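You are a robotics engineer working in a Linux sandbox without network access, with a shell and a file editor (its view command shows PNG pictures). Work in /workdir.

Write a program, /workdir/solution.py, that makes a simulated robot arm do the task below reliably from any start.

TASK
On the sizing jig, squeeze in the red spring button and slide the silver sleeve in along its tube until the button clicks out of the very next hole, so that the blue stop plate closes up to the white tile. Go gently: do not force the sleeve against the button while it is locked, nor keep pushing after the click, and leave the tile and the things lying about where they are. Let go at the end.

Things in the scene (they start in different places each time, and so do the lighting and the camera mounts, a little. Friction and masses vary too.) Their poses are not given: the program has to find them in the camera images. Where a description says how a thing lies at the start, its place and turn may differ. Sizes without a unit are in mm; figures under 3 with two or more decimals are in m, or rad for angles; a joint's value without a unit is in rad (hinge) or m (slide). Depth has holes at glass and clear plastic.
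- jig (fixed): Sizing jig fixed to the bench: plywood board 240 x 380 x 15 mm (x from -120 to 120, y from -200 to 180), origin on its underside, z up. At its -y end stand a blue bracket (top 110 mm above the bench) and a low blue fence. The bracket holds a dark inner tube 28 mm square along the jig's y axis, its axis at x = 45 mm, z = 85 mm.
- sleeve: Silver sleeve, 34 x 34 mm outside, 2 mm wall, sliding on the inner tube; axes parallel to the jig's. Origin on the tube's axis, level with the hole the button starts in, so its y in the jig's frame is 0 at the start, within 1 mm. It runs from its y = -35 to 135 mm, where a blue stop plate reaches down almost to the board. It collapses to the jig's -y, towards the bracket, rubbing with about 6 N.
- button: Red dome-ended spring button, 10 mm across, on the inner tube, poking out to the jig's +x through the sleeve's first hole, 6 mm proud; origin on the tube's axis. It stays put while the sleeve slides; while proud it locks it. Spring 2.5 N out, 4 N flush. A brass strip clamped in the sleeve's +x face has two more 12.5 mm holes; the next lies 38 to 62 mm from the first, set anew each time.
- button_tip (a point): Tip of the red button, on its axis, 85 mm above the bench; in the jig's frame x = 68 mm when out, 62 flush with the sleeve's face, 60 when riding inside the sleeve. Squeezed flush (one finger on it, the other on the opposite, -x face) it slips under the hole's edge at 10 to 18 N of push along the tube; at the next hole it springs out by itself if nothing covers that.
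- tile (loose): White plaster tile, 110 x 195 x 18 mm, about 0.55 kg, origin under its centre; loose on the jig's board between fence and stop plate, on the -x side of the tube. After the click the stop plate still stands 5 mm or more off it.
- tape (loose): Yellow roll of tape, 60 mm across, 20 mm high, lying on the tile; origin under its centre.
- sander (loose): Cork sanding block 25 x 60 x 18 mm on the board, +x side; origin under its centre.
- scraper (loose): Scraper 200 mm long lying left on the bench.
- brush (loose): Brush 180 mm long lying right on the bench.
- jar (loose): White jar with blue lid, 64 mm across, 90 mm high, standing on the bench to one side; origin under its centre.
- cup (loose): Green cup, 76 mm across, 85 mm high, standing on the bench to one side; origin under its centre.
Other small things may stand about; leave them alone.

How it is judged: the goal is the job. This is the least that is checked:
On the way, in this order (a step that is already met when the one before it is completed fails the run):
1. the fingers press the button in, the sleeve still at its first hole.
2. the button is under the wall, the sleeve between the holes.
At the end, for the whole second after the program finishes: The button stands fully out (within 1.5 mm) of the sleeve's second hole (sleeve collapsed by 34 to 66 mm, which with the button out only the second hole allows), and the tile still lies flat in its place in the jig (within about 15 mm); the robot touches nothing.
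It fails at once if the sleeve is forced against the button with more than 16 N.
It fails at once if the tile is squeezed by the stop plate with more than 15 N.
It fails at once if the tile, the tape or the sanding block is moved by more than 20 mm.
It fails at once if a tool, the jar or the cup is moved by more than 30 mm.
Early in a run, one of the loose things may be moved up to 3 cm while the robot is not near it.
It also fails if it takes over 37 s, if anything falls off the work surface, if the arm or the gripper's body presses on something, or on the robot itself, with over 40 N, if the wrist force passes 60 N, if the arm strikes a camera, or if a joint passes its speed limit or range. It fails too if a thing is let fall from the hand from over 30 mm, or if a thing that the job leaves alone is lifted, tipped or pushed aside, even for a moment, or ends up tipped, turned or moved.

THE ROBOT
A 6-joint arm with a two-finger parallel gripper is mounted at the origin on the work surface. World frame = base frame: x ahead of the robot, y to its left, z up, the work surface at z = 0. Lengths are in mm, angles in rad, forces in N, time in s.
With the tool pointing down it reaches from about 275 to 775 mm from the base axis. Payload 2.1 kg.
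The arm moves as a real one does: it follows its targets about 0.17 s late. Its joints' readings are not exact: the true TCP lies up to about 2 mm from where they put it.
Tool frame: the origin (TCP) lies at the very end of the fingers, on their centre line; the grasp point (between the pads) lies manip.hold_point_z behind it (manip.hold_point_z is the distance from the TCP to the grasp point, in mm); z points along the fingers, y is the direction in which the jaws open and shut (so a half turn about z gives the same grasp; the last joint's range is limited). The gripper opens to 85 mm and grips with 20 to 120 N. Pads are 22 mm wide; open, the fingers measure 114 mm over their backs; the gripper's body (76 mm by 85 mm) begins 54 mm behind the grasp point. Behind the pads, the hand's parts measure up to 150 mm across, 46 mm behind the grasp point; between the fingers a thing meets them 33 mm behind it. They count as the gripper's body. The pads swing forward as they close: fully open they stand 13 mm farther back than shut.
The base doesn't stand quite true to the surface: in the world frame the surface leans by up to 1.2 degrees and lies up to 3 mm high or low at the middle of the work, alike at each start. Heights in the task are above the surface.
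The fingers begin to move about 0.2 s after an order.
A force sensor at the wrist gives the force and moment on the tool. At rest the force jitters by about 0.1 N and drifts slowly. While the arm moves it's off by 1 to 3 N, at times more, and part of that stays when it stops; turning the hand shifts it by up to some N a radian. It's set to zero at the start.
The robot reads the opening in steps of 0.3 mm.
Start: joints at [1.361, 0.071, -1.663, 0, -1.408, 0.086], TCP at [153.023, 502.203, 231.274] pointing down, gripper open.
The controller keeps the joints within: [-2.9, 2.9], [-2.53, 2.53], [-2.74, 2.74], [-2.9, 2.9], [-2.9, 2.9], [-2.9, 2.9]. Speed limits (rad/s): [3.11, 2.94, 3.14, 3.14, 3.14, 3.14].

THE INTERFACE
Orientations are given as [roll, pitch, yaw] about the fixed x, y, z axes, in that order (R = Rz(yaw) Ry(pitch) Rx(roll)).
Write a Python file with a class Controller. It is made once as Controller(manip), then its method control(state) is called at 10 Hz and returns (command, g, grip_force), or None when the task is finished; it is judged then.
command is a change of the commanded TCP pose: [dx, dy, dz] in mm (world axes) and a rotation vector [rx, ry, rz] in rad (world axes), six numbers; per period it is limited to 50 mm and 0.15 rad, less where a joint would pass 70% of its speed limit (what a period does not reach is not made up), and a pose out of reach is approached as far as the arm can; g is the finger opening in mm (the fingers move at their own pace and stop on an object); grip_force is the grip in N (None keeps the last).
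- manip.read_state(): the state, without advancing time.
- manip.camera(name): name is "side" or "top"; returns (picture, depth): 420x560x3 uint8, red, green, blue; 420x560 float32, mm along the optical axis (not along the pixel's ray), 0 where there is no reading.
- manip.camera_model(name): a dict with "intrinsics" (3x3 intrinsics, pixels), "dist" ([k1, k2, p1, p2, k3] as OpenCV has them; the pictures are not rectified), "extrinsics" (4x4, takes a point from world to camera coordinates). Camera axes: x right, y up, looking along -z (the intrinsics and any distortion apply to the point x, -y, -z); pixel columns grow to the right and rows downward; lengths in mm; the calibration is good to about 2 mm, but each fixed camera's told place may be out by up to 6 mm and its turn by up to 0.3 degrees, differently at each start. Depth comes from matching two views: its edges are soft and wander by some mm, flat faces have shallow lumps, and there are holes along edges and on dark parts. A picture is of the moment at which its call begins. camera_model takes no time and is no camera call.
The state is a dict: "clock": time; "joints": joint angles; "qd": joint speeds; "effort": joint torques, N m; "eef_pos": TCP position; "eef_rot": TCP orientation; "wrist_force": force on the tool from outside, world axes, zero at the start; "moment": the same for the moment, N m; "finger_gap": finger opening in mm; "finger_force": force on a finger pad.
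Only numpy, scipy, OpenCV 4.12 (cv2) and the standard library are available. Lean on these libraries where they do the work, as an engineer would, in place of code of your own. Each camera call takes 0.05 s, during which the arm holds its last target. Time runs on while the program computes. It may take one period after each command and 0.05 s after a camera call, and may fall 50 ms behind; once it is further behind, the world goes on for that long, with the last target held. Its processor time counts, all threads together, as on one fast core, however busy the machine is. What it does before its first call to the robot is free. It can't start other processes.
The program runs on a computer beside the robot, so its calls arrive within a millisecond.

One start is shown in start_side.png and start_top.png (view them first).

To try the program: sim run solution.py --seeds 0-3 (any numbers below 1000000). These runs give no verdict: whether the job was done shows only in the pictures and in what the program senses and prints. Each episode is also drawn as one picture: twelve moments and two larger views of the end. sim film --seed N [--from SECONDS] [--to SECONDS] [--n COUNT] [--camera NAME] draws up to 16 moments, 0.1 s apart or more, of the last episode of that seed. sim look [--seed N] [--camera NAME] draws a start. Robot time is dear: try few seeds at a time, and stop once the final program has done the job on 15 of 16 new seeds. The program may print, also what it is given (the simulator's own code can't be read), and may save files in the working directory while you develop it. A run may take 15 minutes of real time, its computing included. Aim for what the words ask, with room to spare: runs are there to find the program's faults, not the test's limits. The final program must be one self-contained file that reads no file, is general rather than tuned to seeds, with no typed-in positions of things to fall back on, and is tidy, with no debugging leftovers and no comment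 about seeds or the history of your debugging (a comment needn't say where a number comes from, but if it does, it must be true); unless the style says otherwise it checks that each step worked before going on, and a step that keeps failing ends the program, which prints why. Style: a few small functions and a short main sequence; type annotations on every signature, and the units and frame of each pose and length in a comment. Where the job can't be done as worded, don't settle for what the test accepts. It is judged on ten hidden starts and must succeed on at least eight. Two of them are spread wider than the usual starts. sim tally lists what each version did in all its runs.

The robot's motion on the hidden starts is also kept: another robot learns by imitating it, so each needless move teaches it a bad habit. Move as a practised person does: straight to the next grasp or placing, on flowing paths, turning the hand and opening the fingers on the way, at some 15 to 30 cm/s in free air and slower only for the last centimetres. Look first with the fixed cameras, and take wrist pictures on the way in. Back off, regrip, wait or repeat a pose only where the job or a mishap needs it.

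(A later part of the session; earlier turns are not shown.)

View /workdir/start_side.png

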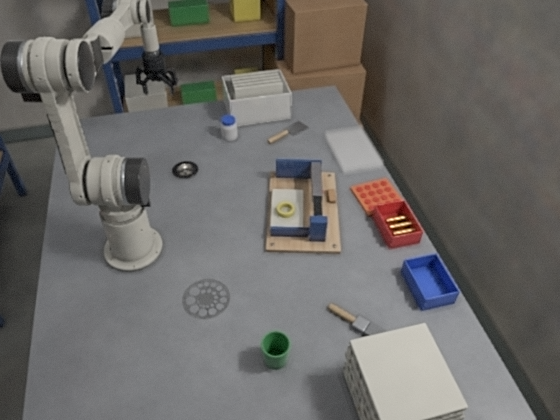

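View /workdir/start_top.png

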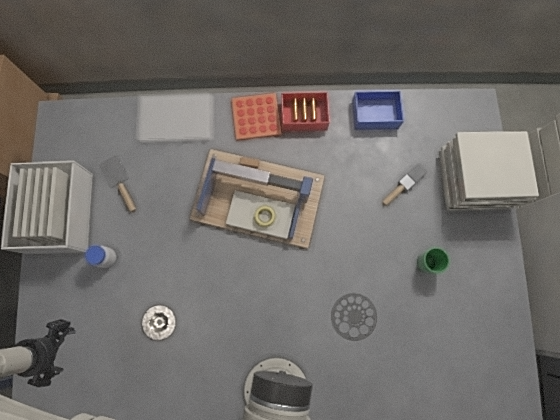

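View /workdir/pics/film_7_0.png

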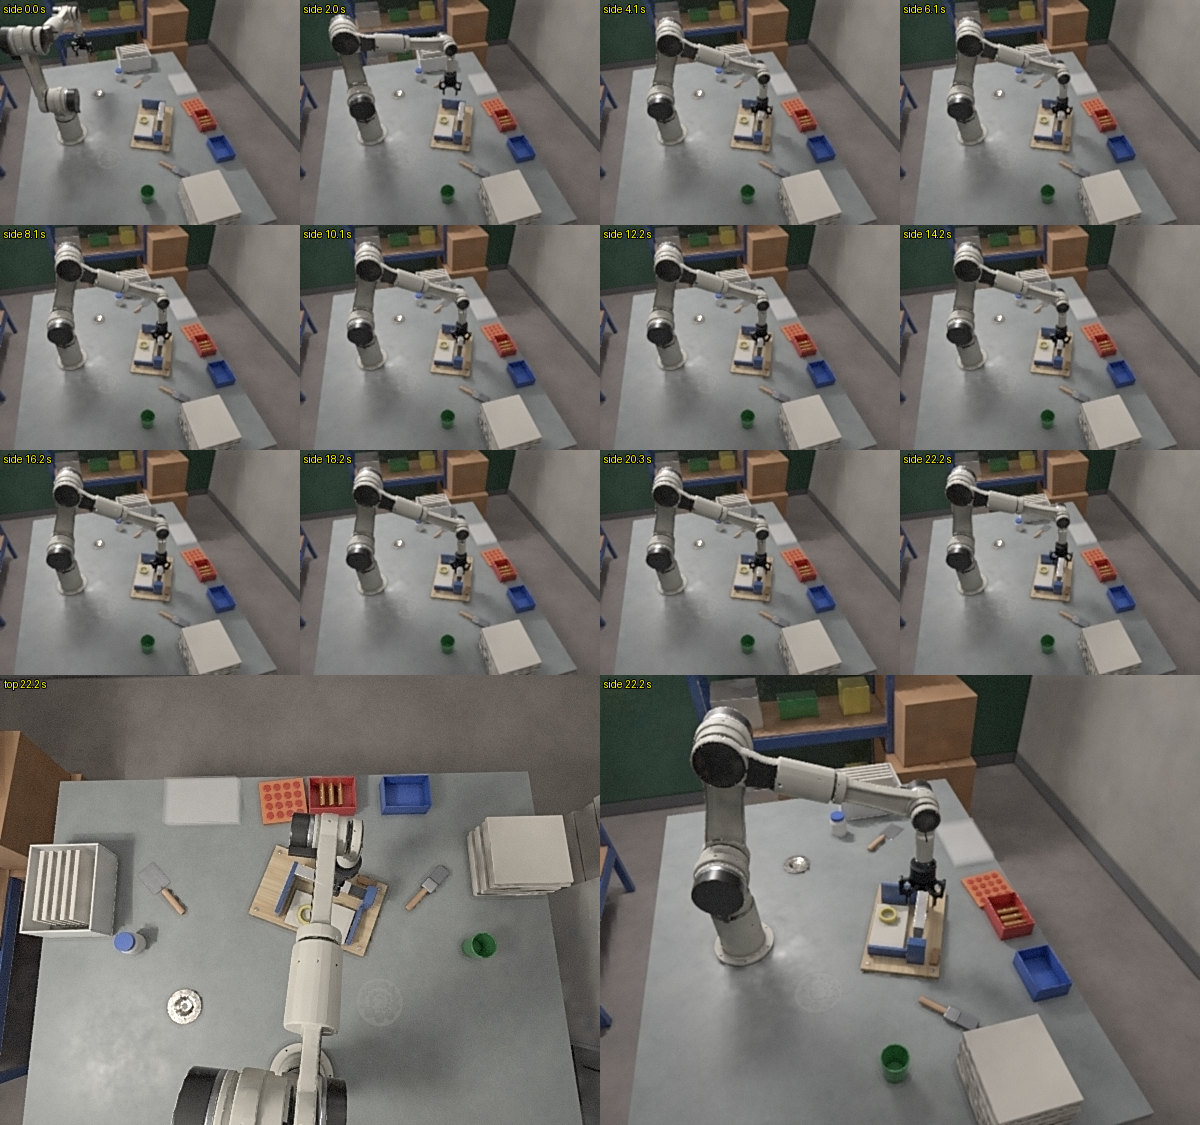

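```bash
cd /workdir; cat > solution.py <<'E'
"""Squeeze the jig's spring button and slide the sleeve in until it clicks at the next hole.

The button is too small for the cameras, so the jig is located instead and the rest is done by
feel. Units: mm, rad, N, s. Tube frame: the jig's axes, with the origin on the tube's axis level
with the button; the button points to +x and the sleeve collapses to -y.
"""
from typing import Any, Generator, Optional

import cv2
import numpy as np
from scipy.ndimage import gaussian_filter1d, map_coordinates
from scipy.optimize import least_squares
from scipy.spatial.transform import Rotation

Order = tuple[np.ndarray, float, float]  # pose change (world), finger opening (mm), grip (N)
Steps = Generator[Order, None, Any]

DT = 0.1                        # s, control period
GRIP = 40.0                     # N
# Jig frame, mm: board, tube, stop plate and bracket as (x0, x1, y0, y1, top).
JIG_BOXES = [(-120, 120, -200, 180, 15), (28, 62, -135, 135, 102),
             (-105, 62, 135, 145, 102), (15, 75, -165, -135, 110)]
TUBE_ORIGIN = np.array([45.0, 0.0, 85.0])  # mm, jig frame
SLEEVE_WIDTH = 34.0             # mm
BUTTON_TIP = 23.0               # mm, tube frame x with the button out
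PAD_LEAD = 2.0                  # mm, tube frame y of the pad's middle: it slides off towards -y
OPENING = 76.0                  # mm, finger opening on the way in
CLOSE_STEP = 2.5                # mm of finger opening per period
UNDER_WALL = 7.0                # mm of travel that puts the button under the wall
HOLE_ZONE = (32.0, 66.0)        # mm of travel within which the click comes
UNLOCK_FORCE = 19.5             # N, the most to push with, rubbing included


class StepFailed(Exception):
    """A step did not work; the message says why."""


# ---------------------------------------------------------------- seeing

def world_points(depth: np.ndarray, model: dict) -> np.ndarray:
    """The depth readings (mm) as N x 3 points (mm, world)."""
    rows, cols = np.nonzero(depth)
    pixels = np.c_[cols, rows].astype(np.float32)[:, None]
    rays = cv2.undistortPoints(pixels, model["intrinsics"], model["dist"])[:, 0]
    points = np.c_[rays[:, 0], -rays[:, 1], -np.ones(len(rays))] * depth[rows, cols, None]
    return (points - model["extrinsics"][:3, 3]) @ model["extrinsics"][:3, :3]


def project(points: np.ndarray, model: dict) -> np.ndarray:
    """Pixels (column, row) of N x 3 points (mm, world)."""
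    seen = (points @ model["extrinsics"][:3, :3].T + model["extrinsics"][:3, 3]) * [1, -1, -1]
    return cv2.projectPoints(seen, np.zeros(3), np.zeros(3), model["intrinsics"], model["dist"])[0][:, 0]


def fit_bench(points: np.ndarray) -> np.ndarray:
    """(a, b, c) of the bench z = a x + b y + c (mm, world), from the low points within reach."""
    low = points[(abs(points[:, 2]) < 25) & (np.hypot(points[:, 0], points[:, 1]) < 775)][::10]
    terms = np.c_[low[:, :2], np.ones(len(low))]
    return least_squares(lambda p: terms @ p - low[:, 2], np.zeros(3), loss="cauchy", f_scale=2).x


def jig_frame(pose: np.ndarray, bench: np.ndarray) -> tuple[np.ndarray, np.ndarray]:
    """Axes (columns) and origin (mm) in the world of a jig on the bench at pose (x, y, yaw)."""
    axes = Rotation.from_rotvec([bench[1], -bench[0], 0]) * Rotation.from_euler("z", pose[2])
    return axes.as_matrix(), np.r_[pose[:2], bench @ np.r_[pose[:2], 1]]


def match_shape(points: np.ndarray, bench: np.ndarray) -> tuple[np.ndarray, float]:
    """Rough jig pose (x, y mm, yaw; world) and its correlation with the height map."""
    cell, half = 5.0, 48                                    # mm; cells, half the template
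    corner, size = np.array([-50.0, -700.0]), (210, 280)    # the map: mm, world; cells
    height = points[:, 2] - points[:, :2] @ bench[:2] - bench[2]
    index = np.rint((points[:, :2] - corner) / cell).astype(int)
    keep = (height < 130) & (index >= 0).all(1) & (index < size).all(1)
    heights = np.zeros(size, np.float32)
    np.maximum.at(heights, tuple(index[keep].T), height[keep])
    x, y = cell * np.mgrid[-half:half + 1, -half:half + 1]
    shape = np.max([top * ((x0 <= x) & (x <= x1) & (y0 <= y) & (y <= y1))
                    for x0, x1, y0, y1, top in JIG_BOXES], axis=0).astype(np.float32)
    matches = []
    for degrees in range(-180, 180, 5):
        turned = cv2.warpAffine(shape, cv2.getRotationMatrix2D((half, half), degrees, 1), shape.shape)
        _, score, _, (col, row) = cv2.minMaxLoc(cv2.matchTemplate(heights, turned, cv2.TM_CCOEFF_NORMED))
        matches.append((score, *(corner + cell * np.array([row + half, col + half])), np.radians(degrees)))
    score, *pose = max(matches)
    return np.array(pose), score


def fit_outline(picture: np.ndarray, model: dict, pose: np.ndarray,
                bench: np.ndarray) -> tuple[np.ndarray, float]:
    """Jig pose (x, y mm, yaw; world) refined on the board's edges, and the share of them that fit."""
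    colour = cv2.GaussianBlur(picture.astype(np.float32), (0, 0), 0.7)
    warmth = (colour[..., 0] - colour[..., 2]) / (colour.sum(2) + 30)
    x0, x1, y0, y1, top = JIG_BOXES[0]
    corners = np.array([[x1, y0], [x1, y1], [x0, y1], [x0, y0], [x1, y0]])
    edge = np.vstack([np.linspace(a, b, 46)[3:-3] for a, b in zip(corners, corners[1:])])  # mm, jig frame
    outward = np.repeat([[1, 0, 0], [0, 1, 0], [-1, 0, 0], [0, -1, 0]], 40, axis=0)
    # Unknowns: shift x, shift y, turn, and the outline's swelling by colour blur.
    terms = np.c_[outward[:, :2], edge[:, 0] * outward[:, 1] - edge[:, 1] * outward[:, 0], np.ones(len(edge))]
    for reach in (20, 10, 10):  # mm searched to either side of the edge
        axes, origin = jig_frame(pose, bench)
        eye = (np.linalg.inv(model["extrinsics"])[:3, 3] - origin) @ axes
        side_seen = ((eye[:2] - edge) * outward[:, :2]).sum(1) > 0
        offsets = np.arange(-reach, reach, 0.25)
        probes = np.c_[edge, np.where(side_seen, 0, top)][:, None] + offsets[:, None] * outward[:, None]
        pixels = project(probes.reshape(-1, 3) @ axes.T + origin, model)
        profiles = map_coordinates(warmth, pixels.T[::-1], order=1).reshape(len(edge), -1)
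        found = offsets[gaussian_filter1d(profiles, 4, order=1).argmin(1)]
        fit = least_squares(lambda p: terms @ p - found, np.zeros(4), loss="cauchy")
        pose = pose + np.r_[axes[:2, :2] @ fit.x[:2], fit.x[2]]
    return pose, float(np.mean(abs(fit.fun) < 2))


def find_tube(manip: Any) -> tuple[np.ndarray, np.ndarray]:
    """Axes (columns) and origin (mm) of the tube frame in the world."""
    model = manip.camera_model("top")
    for _ in range(3):
        picture, depth = manip.camera("top")
        points = world_points(depth, model)
        bench = fit_bench(points)
        pose, score = match_shape(points, bench)
        pose, share = fit_outline(picture, model, pose, bench)
        if score > 0.6 and share > 0.5:
            axes, origin = jig_frame(pose, bench)
            return axes, origin + axes @ TUBE_ORIGIN
    raise StepFailed(f"jig not found (shape match {score:.2f}, outline match {share:.2f})")


# ---------------------------------------------------------------- moving

class Hand:
    """The gripper as seen from the tube frame."""

    def __init__(self, manip: Any, axes: np.ndarray, origin: np.ndarray) -> None:
        self.manip, self.axes, self.origin = manip, axes, origin
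        self.zero = np.zeros(6)     # wrist reading with nothing touched (N, N mm; tube frame)
        self.sense()
        self.target = self.position  # commanded TCP (mm, tube frame)
        self.opening = self.gap      # commanded finger opening (mm)

    def sense(self) -> None:
        """Read the TCP (mm), the fingers (mm, N) and the wrist's load (N, N mm), in the tube frame."""
        state = self.manip.read_state()
        self.position = (state["eef_pos"] - self.origin) @ self.axes
        self.rotation = Rotation.from_euler("xyz", state["eef_rot"])  # world
        self.gap, self.pad_force = state["finger_gap"], state["finger_force"]
        self.load = np.r_[state["wrist_force"] @ self.axes, 1000 * state["moment"] @ self.axes] - self.zero

    def step(self, shift: Any = (0, 0, 0), turn: Any = (0, 0, 0)) -> Steps:
        """For one period, shift (mm, tube frame) and turn (rotation vector, world) the target."""
        self.target = self.target + shift
        yield np.r_[self.axes @ shift, turn], self.opening, GRIP
        self.sense()

    def push(self, advance: float) -> Steps:
        """For one period, advance (mm) towards the bracket, giving way to forces across the tube."""
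        yield from self.step([0.025 * self.load[0], -advance, 0.015 * self.load[2]])


def approach(hand: Hand, goal: np.ndarray) -> Steps:
    """Swing over and down to goal (TCP; mm, tube frame), turning the jaws across the tube."""
    x, y, z = hand.axes.T
    turns = [Rotation.from_matrix(np.c_[s * y, s * x, -z]) * hand.rotation.inv() for s in (1, -1)]
    turn = min(turns, key=Rotation.magnitude).as_rotvec()
    above = goal + [0, 0, 150]
    u = np.linspace(0, 1, 400)[:, None]
    curve = (1 - u) ** 3 * hand.target + 3 * u * (1 - u) * above + u ** 3 * goal
    along = np.r_[0, np.cumsum(np.linalg.norm(np.diff(curve, axis=0), axis=1))]  # mm
    hand.opening = OPENING
    done = speed = turned = 0.0  # mm, mm/s, share of the turn
    while done < along[-1]:
        speed = min(speed + 700 * DT, 280, np.sqrt(2 * 280 * (along[-1] - done)) - 14 + 14 * (along[-1] - done < 1))
        done += speed * DT
        point = np.array([np.interp(done, along, c) for c in curve.T])
        share = np.sin(np.pi / 2 * min(done / (along[-1] - 90), 1)) ** 2
        yield from hand.step(point - hand.target, turn * (share - turned))
        turned = share
        if np.linalg.norm(hand.load[:3]) > 15:
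            raise StepFailed("the hand met something on the way in")


def touch_button(hand: Hand) -> Steps:
    """Close until a pad rests on the button; return where its tip is (x, y; mm, tube frame)."""
    free, touching = [], []
    while len(touching) < 3:
        if hand.gap < SLEEVE_WIDTH:
            raise StepFailed("the fingers closed on nothing")
        hand.opening -= 0 if touching else CLOSE_STEP
        yield from hand.step()
        if touching or hand.pad_force > 0.5:
            touching.append(np.r_[hand.load, hand.position[0] + hand.gap / 2])
        else:
            free.append(hand.load)
    rest = np.mean(free[-5:], axis=0)
    hand.zero = hand.zero + rest
    fx, fy, _, _, _, mz = np.mean(touching, axis=0)[:6] - rest
    if not 1 < fx < 6:
        raise StepFailed(f"the pad met {fx:.1f} N, which is not the button's spring")
    return np.array([touching[0][6] + CLOSE_STEP / 4, hand.position[1] + (hand.gap / 2 * fy - mz) / fx])


def squeeze(hand: Hand, tip: np.ndarray) -> Steps:
    """Centre on the sleeve and the button's tip (x, y; mm, tube frame) while closing."""
    shift = np.r_[tip + [-BUTTON_TIP, PAD_LEAD] - hand.target[:2], 0]
    count = max(int((hand.opening - SLEEVE_WIDTH) / CLOSE_STEP), 2)
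    for opening in np.linspace(hand.opening, SLEEVE_WIDTH + 1, count + 1)[1:]:
        hand.opening = opening
        yield from hand.step(shift / count)
    hand.opening = SLEEVE_WIDTH - 10
    for _ in range(12):
        yield from hand.push(0)
        if hand.pad_force > GRIP / 2 and abs(hand.gap - SLEEVE_WIDTH) < 1:
            return
    raise StepFailed(f"the button is not flush (fingers {hand.gap:.1f} mm apart)")


def unlock(hand: Hand, start: float) -> Steps:
    """Ease the button under the wall, from TCP y = start (mm, tube frame), with a bounded push."""
    for _ in range(50):
        yield from hand.push(0.055 * (UNLOCK_FORCE - hand.load[1]))
        if start - hand.position[1] > UNDER_WALL:
            return
    raise StepFailed("the button did not slip under the hole's edge")


def slide_to_click(hand: Hand, start: float) -> Steps:
    """Slide on from TCP y = start (mm, tube frame) and stop at the click."""
    rubbing, advance = [], 0.7  # N; mm per period
    while start - hand.position[1] < HOLE_ZONE[1]:
        advance = np.clip(0.4 * (HOLE_ZONE[0] - start + hand.target[1]), 0.8, min(advance + 0.6, 2.5))
        yield from hand.push(advance)
        rubbing.append(hand.load[1])
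        excess = hand.load[1] - np.median(rubbing)
        if start - hand.position[1] < HOLE_ZONE[0]:
            if excess > 7:
                raise StepFailed("the sleeve jammed between the holes")
        elif excess < -3 or excess > 4:
            return
    raise StepFailed("no click within the range of the next hole")


def let_go(hand: Hand) -> Steps:
    """Take the load off, open the fingers and lift them clear of the sleeve."""
    hand.opening = OPENING
    yield from hand.step([0, hand.position[1] - hand.target[1], 0])
    for _ in range(10):
        if hand.gap > SLEEVE_WIDTH + 5:
            break
        yield from hand.step()
    else:
        raise StepFailed("the fingers did not open")
    for rise in (5, 11, 16, 16, 12, 7, 3, 0):  # mm per period
        yield from hand.step([0, 0, rise])


def job(manip: Any) -> Steps:
    hand = Hand(manip, *find_tube(manip))
    try:
        yield from approach(hand, np.array([-5.0, PAD_LEAD, 3 - manip.hold_point_z]))
        tip = yield from touch_button(hand)
        yield from squeeze(hand, tip)
        start = hand.position[1]
        yield from unlock(hand, start)
        yield from slide_to_click(hand, start)
    except StepFailed as failure:
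        print("Stopped:", failure)
    yield from let_go(hand)


class Controller:
    def __init__(self, manip: Any) -> None:
        self.steps = job(manip)

    def control(self, state: dict) -> Optional[Order]:
        try:
            return next(self.steps, None)
        except StepFailed as failure:
            print("Stopped:", failure)
            return None
E
cat > dbg.txt <<'E'

import os,sys
np.set_printoptions(precision=2,suppress=True,linewidth=200)
_LOG=[]
_step=Hand.step
def step(self,shift=(0,0,0),turn=(0,0,0)):
    f=sys._getframe(1); n=f.f_code.co_name
    if n=='push': n=f.f_back.f_code.co_name
    yield from _step(self,shift,turn)
    _LOG.append('%-8s %.1f cmd %s p %s F %s Mz %.0f gap %.1f ff %.1f'%(n[:8],self.manip.read_state()['clock'],self.target,self.position,self.load[:3],self.load[5],self.gap,self.pad_force))
Hand.step=step
_sq=squeeze
def squeeze(hand,tip):
    print('tip',tip-[23,0]); yield from _sq(hand,tip); print('clamped',hand.position,hand.load[:3])
_ft=find_tube
def find_tube(m):
    global _NAME
    a,o=_ft(m);_NAME='%.0f_%.0f'%tuple(o[:2]);print('tube',o,np.degrees(np.arctan2(a[1,0],a[0,0])).round(1),_NAME);return a,o
_job=job
def job(m):
    yield from _job(m)
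    open('/workdir/logs/%s.txt'%_NAME,'w').write('\n'.join(_LOG)+'\n')
E
mkdir -p logs; cat solution.py dbg.txt > dev.py; sim run dev.py --seeds 0-2; cat logs/570_-74.txt
```

```text
seed 0: ran (13.3 s, 0.15 s of it while the program computed)
  peaks (forces smoothed over 0.04 s; joint_speed as a share of its limit): {'wrist_N': 12.87, 'joint_speed': 0.22}
  printed:
    tube [570.03 -73.74  86.4 ] -22.4 570_-74
    tip [-4.06 -6.83]
    clamped [ -4.05  -3.86 -15.67] [2.31 6.22 0.69]
seed 1: ran (13.52 s, 0.17 s of it while the program computed)
  peaks (forces smoothed over 0.04 s; joint_speed as a share of its limit): {'wrist_N': 13.36, 'joint_speed': 0.33}
  printed:
    tube [592.92 104.5   84.91] 20.7 593_104
    tip [  2.46 -11.71]
    clamped [  2.72  -8.66 -15.79] [2.55 5.57 4.87]
seed 2: ran (13.25 s)
  peaks (forces smoothed over 0.04 s; joint_speed as a share of its limit): {'wrist_N': 13.5, 'joint_speed': 0.2}
  printed:
    tube [595.79  45.31  88.3 ] -18.8 596_45
    tip [-5.3  -1.03]
    clamped [ -5.44   1.84 -15.4 ] [1.84 4.36 3.54]
seed 0 drawn, picture: /workdir/pics/film_10_0.png
seed 1 drawn, picture: /workdir/pics/film_10_1.png
seed 2 drawn, picture: /workdir/pics/film_10_2.png
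3 run
approach 0.3 cmd [-598.38  370.1   146.85] p [-604.17  373.77  147.05] F [-0.58  0.08  0.22] Mz 18 gap 85.4 ff 0.0
approach 0.4 cmd [-586.48  362.72  146.6 ] p [-600.84  371.59  146.8 ] F [-1.41  0.14  0.72] Mz 8 gap 85.4 ff 0.0
approach 0.5 cmd [-568.64  351.65  146.22] p [-591.76  365.79  146.31] F [-0.94  0.46  0.29] Mz 7 gap 76.0 ff 0.0
approach 0.6 cmd [-544.85  336.89  145.71] p [-576.69  356.67  146.33] F [-1.72 -0.21 -0.16] Mz -2 gap 76.0 ff 0.0
approach 0.7 cmd [-521.06  322.13  145.2 ] p [-556.3   344.37  146.36] F [-1.78 -0.4   0.04] Mz -5 gap 76.0 ff 0.0
approach 0.8 cmd [-497.27  307.38  144.67] p [-533.31  330.47  146.32] F [-1.29  0.18 -0.98] Mz 5 gap 76.0 ff 0.0
approach 0.9 cmd [-473.48  292.62  144.14] p [-509.71  316.29  146.06] F [-0.75 -1.05 -0.6 ] Mz -8 gap 76.0 ff 0.0
approach 1.0 cmd [-449.69  277.86  143.58] p [-485.99  301.61  145.57] F [-0.05  0.56 -1.26] Mz -2 gap 76.0 ff 0.0
approach 1.1 cmd [-425.91  263.1   143.  ] p [-462.27  286.89  144.99] F [-0.09  0.11 -0.58] Mz -1 gap 76.0 ff 0.0
approach 1.2 cmd [-402.12  248.35  142.38] p [-438.49  272.16  144.4 ] F [ 0.52  2.04 -0.79] Mz -5 gap 76.0 ff 0.0
approach 1.3 cmd [-378.33  233.59  141.73] p [-414.72  257.42  143.78] F [-1.88 -0.92 -0.45] Mz 2 gap 76.0 ff 0.0
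approach 1.4 cmd [-354.54  218.84  141.03] p [-390.95  242.67  143.12] F [-1.03  2.21 -0.94] Mz 0 gap 76.0 ff 0.0
approach 1.5 cmd [-330.76  204.08  140.26] p [-367.2   227.91  142.43] F [-0.3   1.79 -0.19] Mz -8 gap 76.0 ff 0.0
approach 1.6 cmd [-306.98  189.33  139.41] p [-343.55  212.89  141.69] F [-0.67  1.64  0.36] Mz -8 gap 76.0 ff 0.0
approach 1.7 cmd [-283.2   174.58  138.46] p [-319.87  198.02  141.02] F [-0.24  0.26 -0.03] Mz 6 gap 76.0 ff 0.0
approach 1.8 cmd [-259.42  159.83  137.38] p [-296.43  182.82  139.84] F [-1.49  0.37 -0.6 ] Mz 10 gap 76.0 ff 0.0
approach 1.9 cmd [-235.65  145.08  136.14] p [-272.72  168.08  138.89] F [ 0.72  0.09 -0.02] Mz 3 gap 76.0 ff 0.0
approach 2.0 cmd [-211.89  130.34  134.69] p [-249.    153.33  137.77] F [ 0.03 -0.09  0.23] Mz -11 gap 76.0 ff 0.0
approach 2.1 cmd [-188.14  115.61  132.96] p [-225.28  138.54  136.47] F [-0.63  0.07  1.13] Mz -1 gap 76.0 ff 0.0
approach 2.2 cmd [-164.42  100.89  130.85] p [-201.55  123.75  134.94] F [-1.66 -1.09  0.25] Mz 1 gap 76.0 ff 0.0
approach 2.3 cmd [-140.73   86.2   128.24] p [-177.84  108.95  133.1 ] F [-0.9   1.61  1.15] Mz -3 gap 76.0 ff 0.0
approach 2.4 cmd [-117.1    71.54  124.9 ] p [-154.16   94.15  130.82] F [-0.07 -0.01 -1.24] Mz 5 gap 76.0 ff 0.0
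approach 2.5 cmd [-93.61  56.97 120.48] p [-130.49   79.38  127.93] F [-0.83 -0.34 -0.66] Mz -12 gap 76.0 ff 0.0
approach 2.6 cmd [-70.4   42.57 114.33] p [-106.97   64.73  124.11] F [-0.28 -1.33 -0.2 ] Mz 4 gap 76.0 ff 0.0
approach 2.7 cmd [-47.93  28.63 105.22] p [-83.64  50.24 118.85] F [-0.77  1.14 -1.27] Mz -6 gap 76.0 ff 0.0
approach 2.8 cmd [-28.45  16.55  91.57] p [-60.87  36.12 111.18] F [ 1.28  0.46 -1.43] Mz 4 gap 76.0 ff 0.0
approach 2.9 cmd [-15.37   8.43  73.39] p [-40.16  23.11  99.68] F [ 1.47 -0.79  1.09] Mz -7 gap 76.0 ff 0.0
approach 3.0 cmd [-8.91  4.42 53.72] p [-24.14  12.72  83.7 ] F [ 0.48 -2.82  0.99] Mz 1 gap 76.0 ff 0.0
approach 3.1 cmd [-6.32  2.82 35.62] p [-14.22   6.04  65.05] F [0.7  1.48 0.43] Mz 0 gap 76.0 ff 0.0
approach 3.2 cmd [-5.39  2.24 20.1 ] p [-8.44  2.93 47.34] F [ 0.06 -1.02 -0.18] Mz -1 gap 76.0 ff 0.0
approach 3.3 cmd [-5.09  2.06  7.35] p [-6.09  1.61 30.91] F [ 0.43 -0.57 -0.65] Mz 2 gap 76.0 ff 0.0
approach 3.4 cmd [-5.02  2.01 -2.61] p [-5.26  1.54 16.57] F [-0.48 -0.84  0.47] Mz 2 gap 76.0 ff 0.0
approach 3.5 cmd [-5.    2.   -9.77] p [-5.02  1.67  4.74] F [ 0.18  0.86 -1.01] Mz 1 gap 76.0 ff 0.0
approach 3.6 cmd [ -5.     2.   -14.13] p [-4.97  1.7  -4.27] F [-0.74 -0.05 -1.44] Mz 5 gap 76.0 ff 0.0
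approach 3.7 cmd [ -5.    2.  -15.7] p [ -4.96   1.73 -10.34] F [-0.07 -0.2  -0.18] Mz -7 gap 76.0 ff 0.0
approach 3.8 cmd [ -5.    2.  -15.7] p [ -4.92   1.74 -13.57] F [ 0.2  -0.12 -0.13] Mz 3 gap 76.0 ff 0.0
touch_bu 3.9 cmd [ -5.    2.  -15.7] p [ -4.81   1.84 -14.64] F [ 0.16 -0.36 -0.44] Mz 4 gap 76.0 ff 0.0
touch_bu 4.0 cmd [ -5.    2.  -15.7] p [ -4.73   1.97 -14.88] F [-0.57  0.04 -0.11] Mz 3 gap 76.0 ff 0.0
touch_bu 4.1 cmd [ -5.    2.  -15.7] p [ -4.77   2.03 -15.04] F [-0.16 -0.15  0.02] Mz -1 gap 73.4 ff 0.0
touch_bu 4.2 cmd [ -5.    2.  -15.7] p [ -4.85   2.04 -15.22] F [-0.14  0.1   0.18] Mz -9 gap 71.0 ff 0.0
touch_bu 4.3 cmd [ -5.    2.  -15.7] p [ -4.91   2.03 -15.35] F [-0.07  0.13  0.13] Mz -4 gap 68.3 ff 0.0
touch_bu 4.4 cmd [ -5.    2.  -15.7] p [ -4.93   2.04 -15.41] F [-0.37  0.09  0.11] Mz -0 gap 66.0 ff 0.0
touch_bu 4.5 cmd [ -5.    2.  -15.7] p [ -4.95   2.03 -15.45] F [0.02 0.19 0.02] Mz -2 gap 63.6 ff 0.0
touch_bu 4.6 cmd [ -5.    2.  -15.7] p [ -4.97   2.06 -15.47] F [-0.05  0.3  -0.13] Mz 10 gap 61.0 ff 0.0
touch_bu 4.7 cmd [ -5.    2.  -15.7] p [ -4.99   2.05 -15.49] F [-0.31  0.19 -0.01] Mz 5 gap 58.6 ff 0.0
touch_bu 4.8 cmd [ -5.    2.  -15.7] p [ -5.01   2.05 -15.52] F [-0.04  0.28 -0.18] Mz -2 gap 55.9 ff 0.0
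touch_bu 4.9 cmd [ -5.    2.  -15.7] p [ -5.01   2.04 -15.51] F [-0.1   0.27 -0.16] Mz -4 gap 53.6 ff 0.0
touch_bu 5.0 cmd [ -5.    2.  -15.7] p [ -5.01   2.04 -15.52] F [-0.26  0.17  0.05] Mz -6 gap 50.9 ff 0.0
touch_bu 5.1 cmd [ -5.    2.  -15.7] p [ -5.01   2.04 -15.52] F [-0.12  0.05 -0.18] Mz -3 gap 48.6 ff 0.0
touch_bu 5.2 cmd [ -5.    2.  -15.7] p [ -4.63   2.15 -15.49] F [ 2.16 -1.07  1.96] Mz -3 gap 45.9 ff 1.3
touch_bu 5.3 cmd [ -5.    2.  -15.7] p [ -4.59   2.18 -15.47] F [ 2.76 -0.11  2.9 ] Mz 20 gap 43.5 ff 1.4
touch_bu 5.4 cmd [ -5.    2.  -15.7] p [ -4.54   2.2  -15.47] F [2.79 0.01 3.28] Mz 15 gap 41.2 ff 1.6
squeeze  5.5 cmd [ -4.53  -1.42 -15.7 ] p [ -4.53   2.18 -15.47] F [ 2.86 -0.38  3.3 ] Mz 23 gap 41.2 ff 1.6
squeeze  5.6 cmd [ -4.06  -4.83 -15.7 ] p [ -4.36   1.08 -15.58] F [2.83 3.04 1.01] Mz 86 gap 40.9 ff 1.6
squeeze  5.7 cmd [ -3.99  -4.83 -15.68] p [ -4.19  -1.93 -15.93] F [3.48 3.04 0.55] Mz 78 gap 38.2 ff 1.7
squeeze  5.8 cmd [ -3.9   -4.83 -15.68] p [ -3.89  -3.78 -15.85] F [ 3.93  3.99 -0.11] Mz 84 gap 35.2 ff 1.9
squeeze  5.9 cmd [ -3.8   -4.83 -15.68] p [ -4.05  -3.86 -15.67] F [2.31 6.22 0.69] Mz -194 gap 33.5 ff 41.0
unlock   6.0 cmd [ -3.74  -5.56 -15.67] p [ -4.05  -3.85 -15.67] F [2.56 7.2  0.99] Mz -230 gap 33.5 ff 41.0
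unlock   6.1 cmd [ -3.68  -6.24 -15.65] p [ -4.05  -3.89 -15.69] F [1.29 9.63 3.18] Mz -231 gap 33.5 ff 41.4
unlock   6.2 cmd [ -3.65  -6.78 -15.61] p [ -4.03  -4.08 -15.68] F [-0.26 10.66  3.27] Mz -223 gap 33.5 ff 41.4
unlock   6.3 cmd [ -3.65  -7.27 -15.56] p [ -4.03  -4.57 -15.68] F [-0.51  9.92  3.34] Mz -245 gap 33.5 ff 41.4
unlock   6.4 cmd [ -3.67  -7.8  -15.51] p [ -4.04  -5.11 -15.68] F [ 0.25 10.67  2.35] Mz -244 gap 33.5 ff 41.3
unlock   6.5 cmd [ -3.66  -8.28 -15.47] p [ -4.03  -5.63 -15.67] F [ 0.72 11.17  1.73] Mz -238 gap 33.5 ff 41.2
unlock   6.6 cmd [ -3.64  -8.74 -15.45] p [ -4.04  -5.94 -15.67] F [ 1.19 12.2   1.37] Mz -245 gap 33.5 ff 41.0
unlock   6.7 cmd [ -3.61  -9.14 -15.42] p [ -4.03  -6.23 -15.66] F [ 1.63 12.97  1.14] Mz -264 gap 33.5 ff 40.8
unlock   6.8 cmd [ -3.57  -9.5  -15.41] p [ -4.05  -6.68 -15.67] F [ 0.71 11.42  1.37] Mz -263 gap 33.5 ff 40.8
unlock   6.9 cmd [ -3.55  -9.94 -15.39] p [ -4.03  -7.26 -15.68] F [-0.83 10.7   2.94] Mz -230 gap 33.5 ff 41.1
unlock   7.0 cmd [ -3.58 -10.43 -15.34] p [ -4.02  -7.73 -15.67] F [-0.72  9.73  2.33] Mz -231 gap 33.5 ff 41.0
unlock   7.1 cmd [ -3.59 -10.97 -15.31] p [ -4.03  -8.26 -15.67] F [-0.21  9.22  2.05] Mz -211 gap 33.5 ff 41.0
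unlock   7.2 cmd [ -3.6  -11.53 -15.28] p [ -4.03  -8.87 -15.66] F [0.54 8.57 1.15] Mz -207 gap 33.5 ff 40.9
unlock   7.3 cmd [ -3.58 -12.13 -15.26] p [ -4.04  -9.52 -15.66] F [1.42 7.69 0.54] Mz -189 gap 33.5 ff 40.8
unlock   7.4 cmd [ -3.55 -12.78 -15.25] p [ -4.04 -10.18 -15.66] F [1.41 7.44 0.86] Mz -185 gap 33.5 ff 40.8
unlock   7.5 cmd [ -3.51 -13.45 -15.24] p [ -4.04 -10.84 -15.66] F [1.51 7.27 0.62] Mz -183 gap 33.5 ff 40.8
unlock   7.6 cmd [ -3.48 -14.12 -15.23] p [ -4.03 -11.51 -15.65] F [1.2  7.5  0.48] Mz -190 gap 33.5 ff 40.7
slide_to 7.7 cmd [ -3.45 -15.42 -15.22] p [ -4.02 -12.21 -15.65] F [0.93 7.7  0.57] Mz -197 gap 33.5 ff 40.8
slide_to 7.8 cmd [ -3.42 -17.32 -15.21] p [ -4.03 -13.23 -15.66] F [1.5  8.31 0.36] Mz -215 gap 33.5 ff 40.7
slide_to 7.9 cmd [ -3.39 -19.82 -15.21] p [ -4.03 -14.8  -15.66] F [0.92 8.3  0.89] Mz -233 gap 33.5 ff 40.7
slide_to 8.0 cmd [ -3.36 -22.32 -15.2 ] p [ -4.02 -16.94 -15.64] F [0.5  7.48 0.75] Mz -227 gap 33.5 ff 40.7
slide_to 8.1 cmd [ -3.35 -24.82 -15.18] p [ -4.02 -19.36 -15.64] F [0.79 8.25 0.99] Mz -212 gap 33.5 ff 40.7
slide_to 8.2 cmd [ -3.33 -27.32 -15.17] p [ -4.01 -21.86 -15.63] F [0.14 7.71 0.73] Mz -208 gap 33.5 ff 40.7
slide_to 8.3 cmd [ -3.33 -29.82 -15.16] p [ -4.01 -24.37 -15.63] F [0.78 7.53 0.71] Mz -213 gap 33.5 ff 40.7
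slide_to 8.4 cmd [ -3.31 -32.23 -15.15] p [ -3.99 -26.86 -15.62] F [0.3  7.23 1.04] Mz -208 gap 33.5 ff 40.7
slide_to 8.5 cmd [ -3.3  -33.68 -15.13] p [ -4.   -29.29 -15.63] F [0.49 7.76 0.4 ] Mz -207 gap 33.5 ff 40.7
slide_to 8.6 cmd [ -3.29 -34.55 -15.13] p [ -3.99 -31.22 -15.62] F [0.57 7.17 0.06] Mz -178 gap 33.5 ff 40.6
slide_to 8.7 cmd [ -3.27 -35.35 -15.12] p [ -3.98 -32.5  -15.61] F [0.36 7.03 0.42] Mz -192 gap 33.5 ff 40.6
slide_to 8.8 cmd [ -3.26 -36.15 -15.12] p [ -3.99 -33.43 -15.63] F [0.42 7.4  0.34] Mz -198 gap 33.5 ff 40.6
slide_to 8.9 cmd [ -3.25 -36.95 -15.11] p [ -3.98 -34.28 -15.62] F [0.1  6.77 0.32] Mz -201 gap 33.5 ff 40.6
slide_to 9.0 cmd [ -3.25 -37.75 -15.11] p [ -3.98 -35.12 -15.62] F [0.17 6.04 0.84] Mz -202 gap 33.5 ff 40.7
slide_to 9.1 cmd [ -3.25 -38.55 -15.1 ] p [ -3.98 -35.95 -15.62] F [-0.27  6.27  0.54] Mz -189 gap 33.5 ff 40.6
slide_to 9.2 cmd [ -3.25 -39.35 -15.09] p [ -3.98 -36.71 -15.62] F [0.15 6.83 0.28] Mz -211 gap 33.5 ff 40.6
slide_to 9.3 cmd [ -3.25 -40.15 -15.08] p [ -3.97 -37.48 -15.61] F [0.21 6.95 0.38] Mz -213 gap 33.5 ff 40.6
slide_to 9.4 cmd [ -3.24 -40.95 -15.08] p [ -3.97 -38.28 -15.61] F [0.18 7.05 0.54] Mz -217 gap 33.5 ff 40.6
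slide_to 9.5 cmd [ -3.24 -41.75 -15.07] p [ -3.97 -39.08 -15.61] F [0.02 6.95 0.08] Mz -232 gap 33.5 ff 40.6
slide_to 9.6 cmd [ -3.24 -42.55 -15.07] p [ -3.97 -39.89 -15.61] F [0.67 6.93 0.72] Mz -225 gap 33.5 ff 40.6
slide_to 9.7 cmd [ -3.22 -43.35 -15.06] p [ -3.97 -40.69 -15.61] F [0.29 6.88 0.22] Mz -223 gap 33.5 ff 40.6
slide_to 9.8 cmd [ -3.22 -44.15 -15.05] p [ -3.97 -41.5  -15.61] F [0.13 7.08 0.13] Mz -225 gap 33.5 ff 40.6
slide_to 9.9 cmd [ -3.21 -44.95 -15.05] p [ -3.96 -42.3  -15.61] F [-0.25  7.02  0.21] Mz -216 gap 33.5 ff 40.6
slide_to 10.0 cmd [ -3.22 -45.75 -15.05] p [ -3.95 -43.1  -15.6 ] F [0.13 6.91 0.28] Mz -215 gap 33.5 ff 40.6
slide_to 10.1 cmd [ -3.21 -46.55 -15.05] p [ -3.97 -43.91 -15.6 ] F [0.22 7.   0.49] Mz -220 gap 33.5 ff 40.6
slide_to 10.2 cmd [ -3.21 -47.35 -15.04] p [ -3.96 -44.72 -15.6 ] F [-0.    7.24  0.11] Mz -222 gap 33.5 ff 40.6
slide_to 10.3 cmd [ -3.21 -48.15 -15.04] p [ -3.95 -45.51 -15.6 ] F [0.39 6.88 0.43] Mz -221 gap 33.5 ff 40.6
slide_to 10.4 cmd [ -3.2  -48.95 -15.03] p [ -3.95 -46.31 -15.59] F [-0.12  7.16  0.32] Mz -227 gap 33.5 ff 40.6
slide_to 10.5 cmd [ -3.2  -49.75 -15.03] p [ -3.96 -47.13 -15.6 ] F [0.25 6.87 0.51] Mz -227 gap 33.5 ff 40.6
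slide_to 10.6 cmd [ -3.2  -50.55 -15.02] p [ -3.95 -47.98 -15.6 ] F [0.59 6.38 0.53] Mz -209 gap 33.5 ff 40.6
slide_to 10.7 cmd [ -3.18 -51.35 -15.01] p [ -3.95 -48.85 -15.59] F [0.87 5.62 0.52] Mz -196 gap 33.5 ff 40.6
slide_to 10.8 cmd [ -3.16 -52.15 -15.  ] p [ -3.95 -49.74 -15.59] F [0.06 4.51 0.36] Mz -187 gap 33.5 ff 40.6
slide_to 10.9 cmd [ -3.16 -52.95 -15.  ] p [ -3.93 -51.03 -15.58] F [-1.2   2.39  0.35] Mz -226 gap 33.5 ff 40.6
let_go   11.0 cmd [ -3.16 -51.03 -15.  ] p [ -3.93 -52.23 -15.57] F [-2.37  2.89 -2.13] Mz -186 gap 33.5 ff 40.5
let_go   11.1 cmd [ -3.16 -51.03 -15.  ] p [ -3.92 -52.24 -15.55] F [-2.36  0.68 -3.42] Mz -168 gap 33.5 ff 40.3
let_go   11.2 cmd [ -3.16 -51.03 -15.  ] p [ -3.7  -52.22 -15.33] F [-0.2   0.15 -0.35] Mz 2 gap 46.6 ff 0.0
let_go   11.3 cmd [ -3.16 -51.03 -10.  ] p [ -3.42 -51.79 -14.95] F [-0.11 -0.47 -0.22] Mz 5 gap 61.3 ff 0.0
let_go   11.4 cmd [ -3.16 -51.03   1.  ] p [ -3.58 -51.6  -12.  ] F [ 0.16 -0.5  -0.82] Mz 2 gap 75.0 ff 0.0
let_go   11.5 cmd [ -3.16 -51.03  17.  ] p [ -3.58 -51.46  -3.88] F [ 0.07 -0.42 -2.92] Mz -2 gap 76.0 ff 0.0
let_go   11.6 cmd [ -3.16 -51.03  33.  ] p [ -3.15 -51.25   9.57] F [-0.55 -0.49 -0.16] Mz 11 gap 76.0 ff 0.0
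let_go   11.7 cmd [ -3.16 -51.03  45.  ] p [ -2.56 -51.03  25.26] F [ 0.05 -1.27  0.67] Mz -2 gap 76.0 ff 0.0
let_go   11.8 cmd [ -3.16 -51.03  52.  ] p [ -2.29 -50.93  38.88] F [-0.03 -0.13  0.71] Mz -5 gap 76.0 ff 0.0
let_go   11.9 cmd [ -3.16 -51.03  55.  ] p [ -2.44 -50.94  48.  ] F [ 1.07 -0.32  0.16] Mz 2 gap 76.0 ff 0.0
let_go   12.0 cmd [ -3.16 -51.03  55.  ] p [ -2.76 -51.01  52.71] F [ 0.56 -0.5  -0.33] Mz 7 gap 76.0 ff 0.0
```

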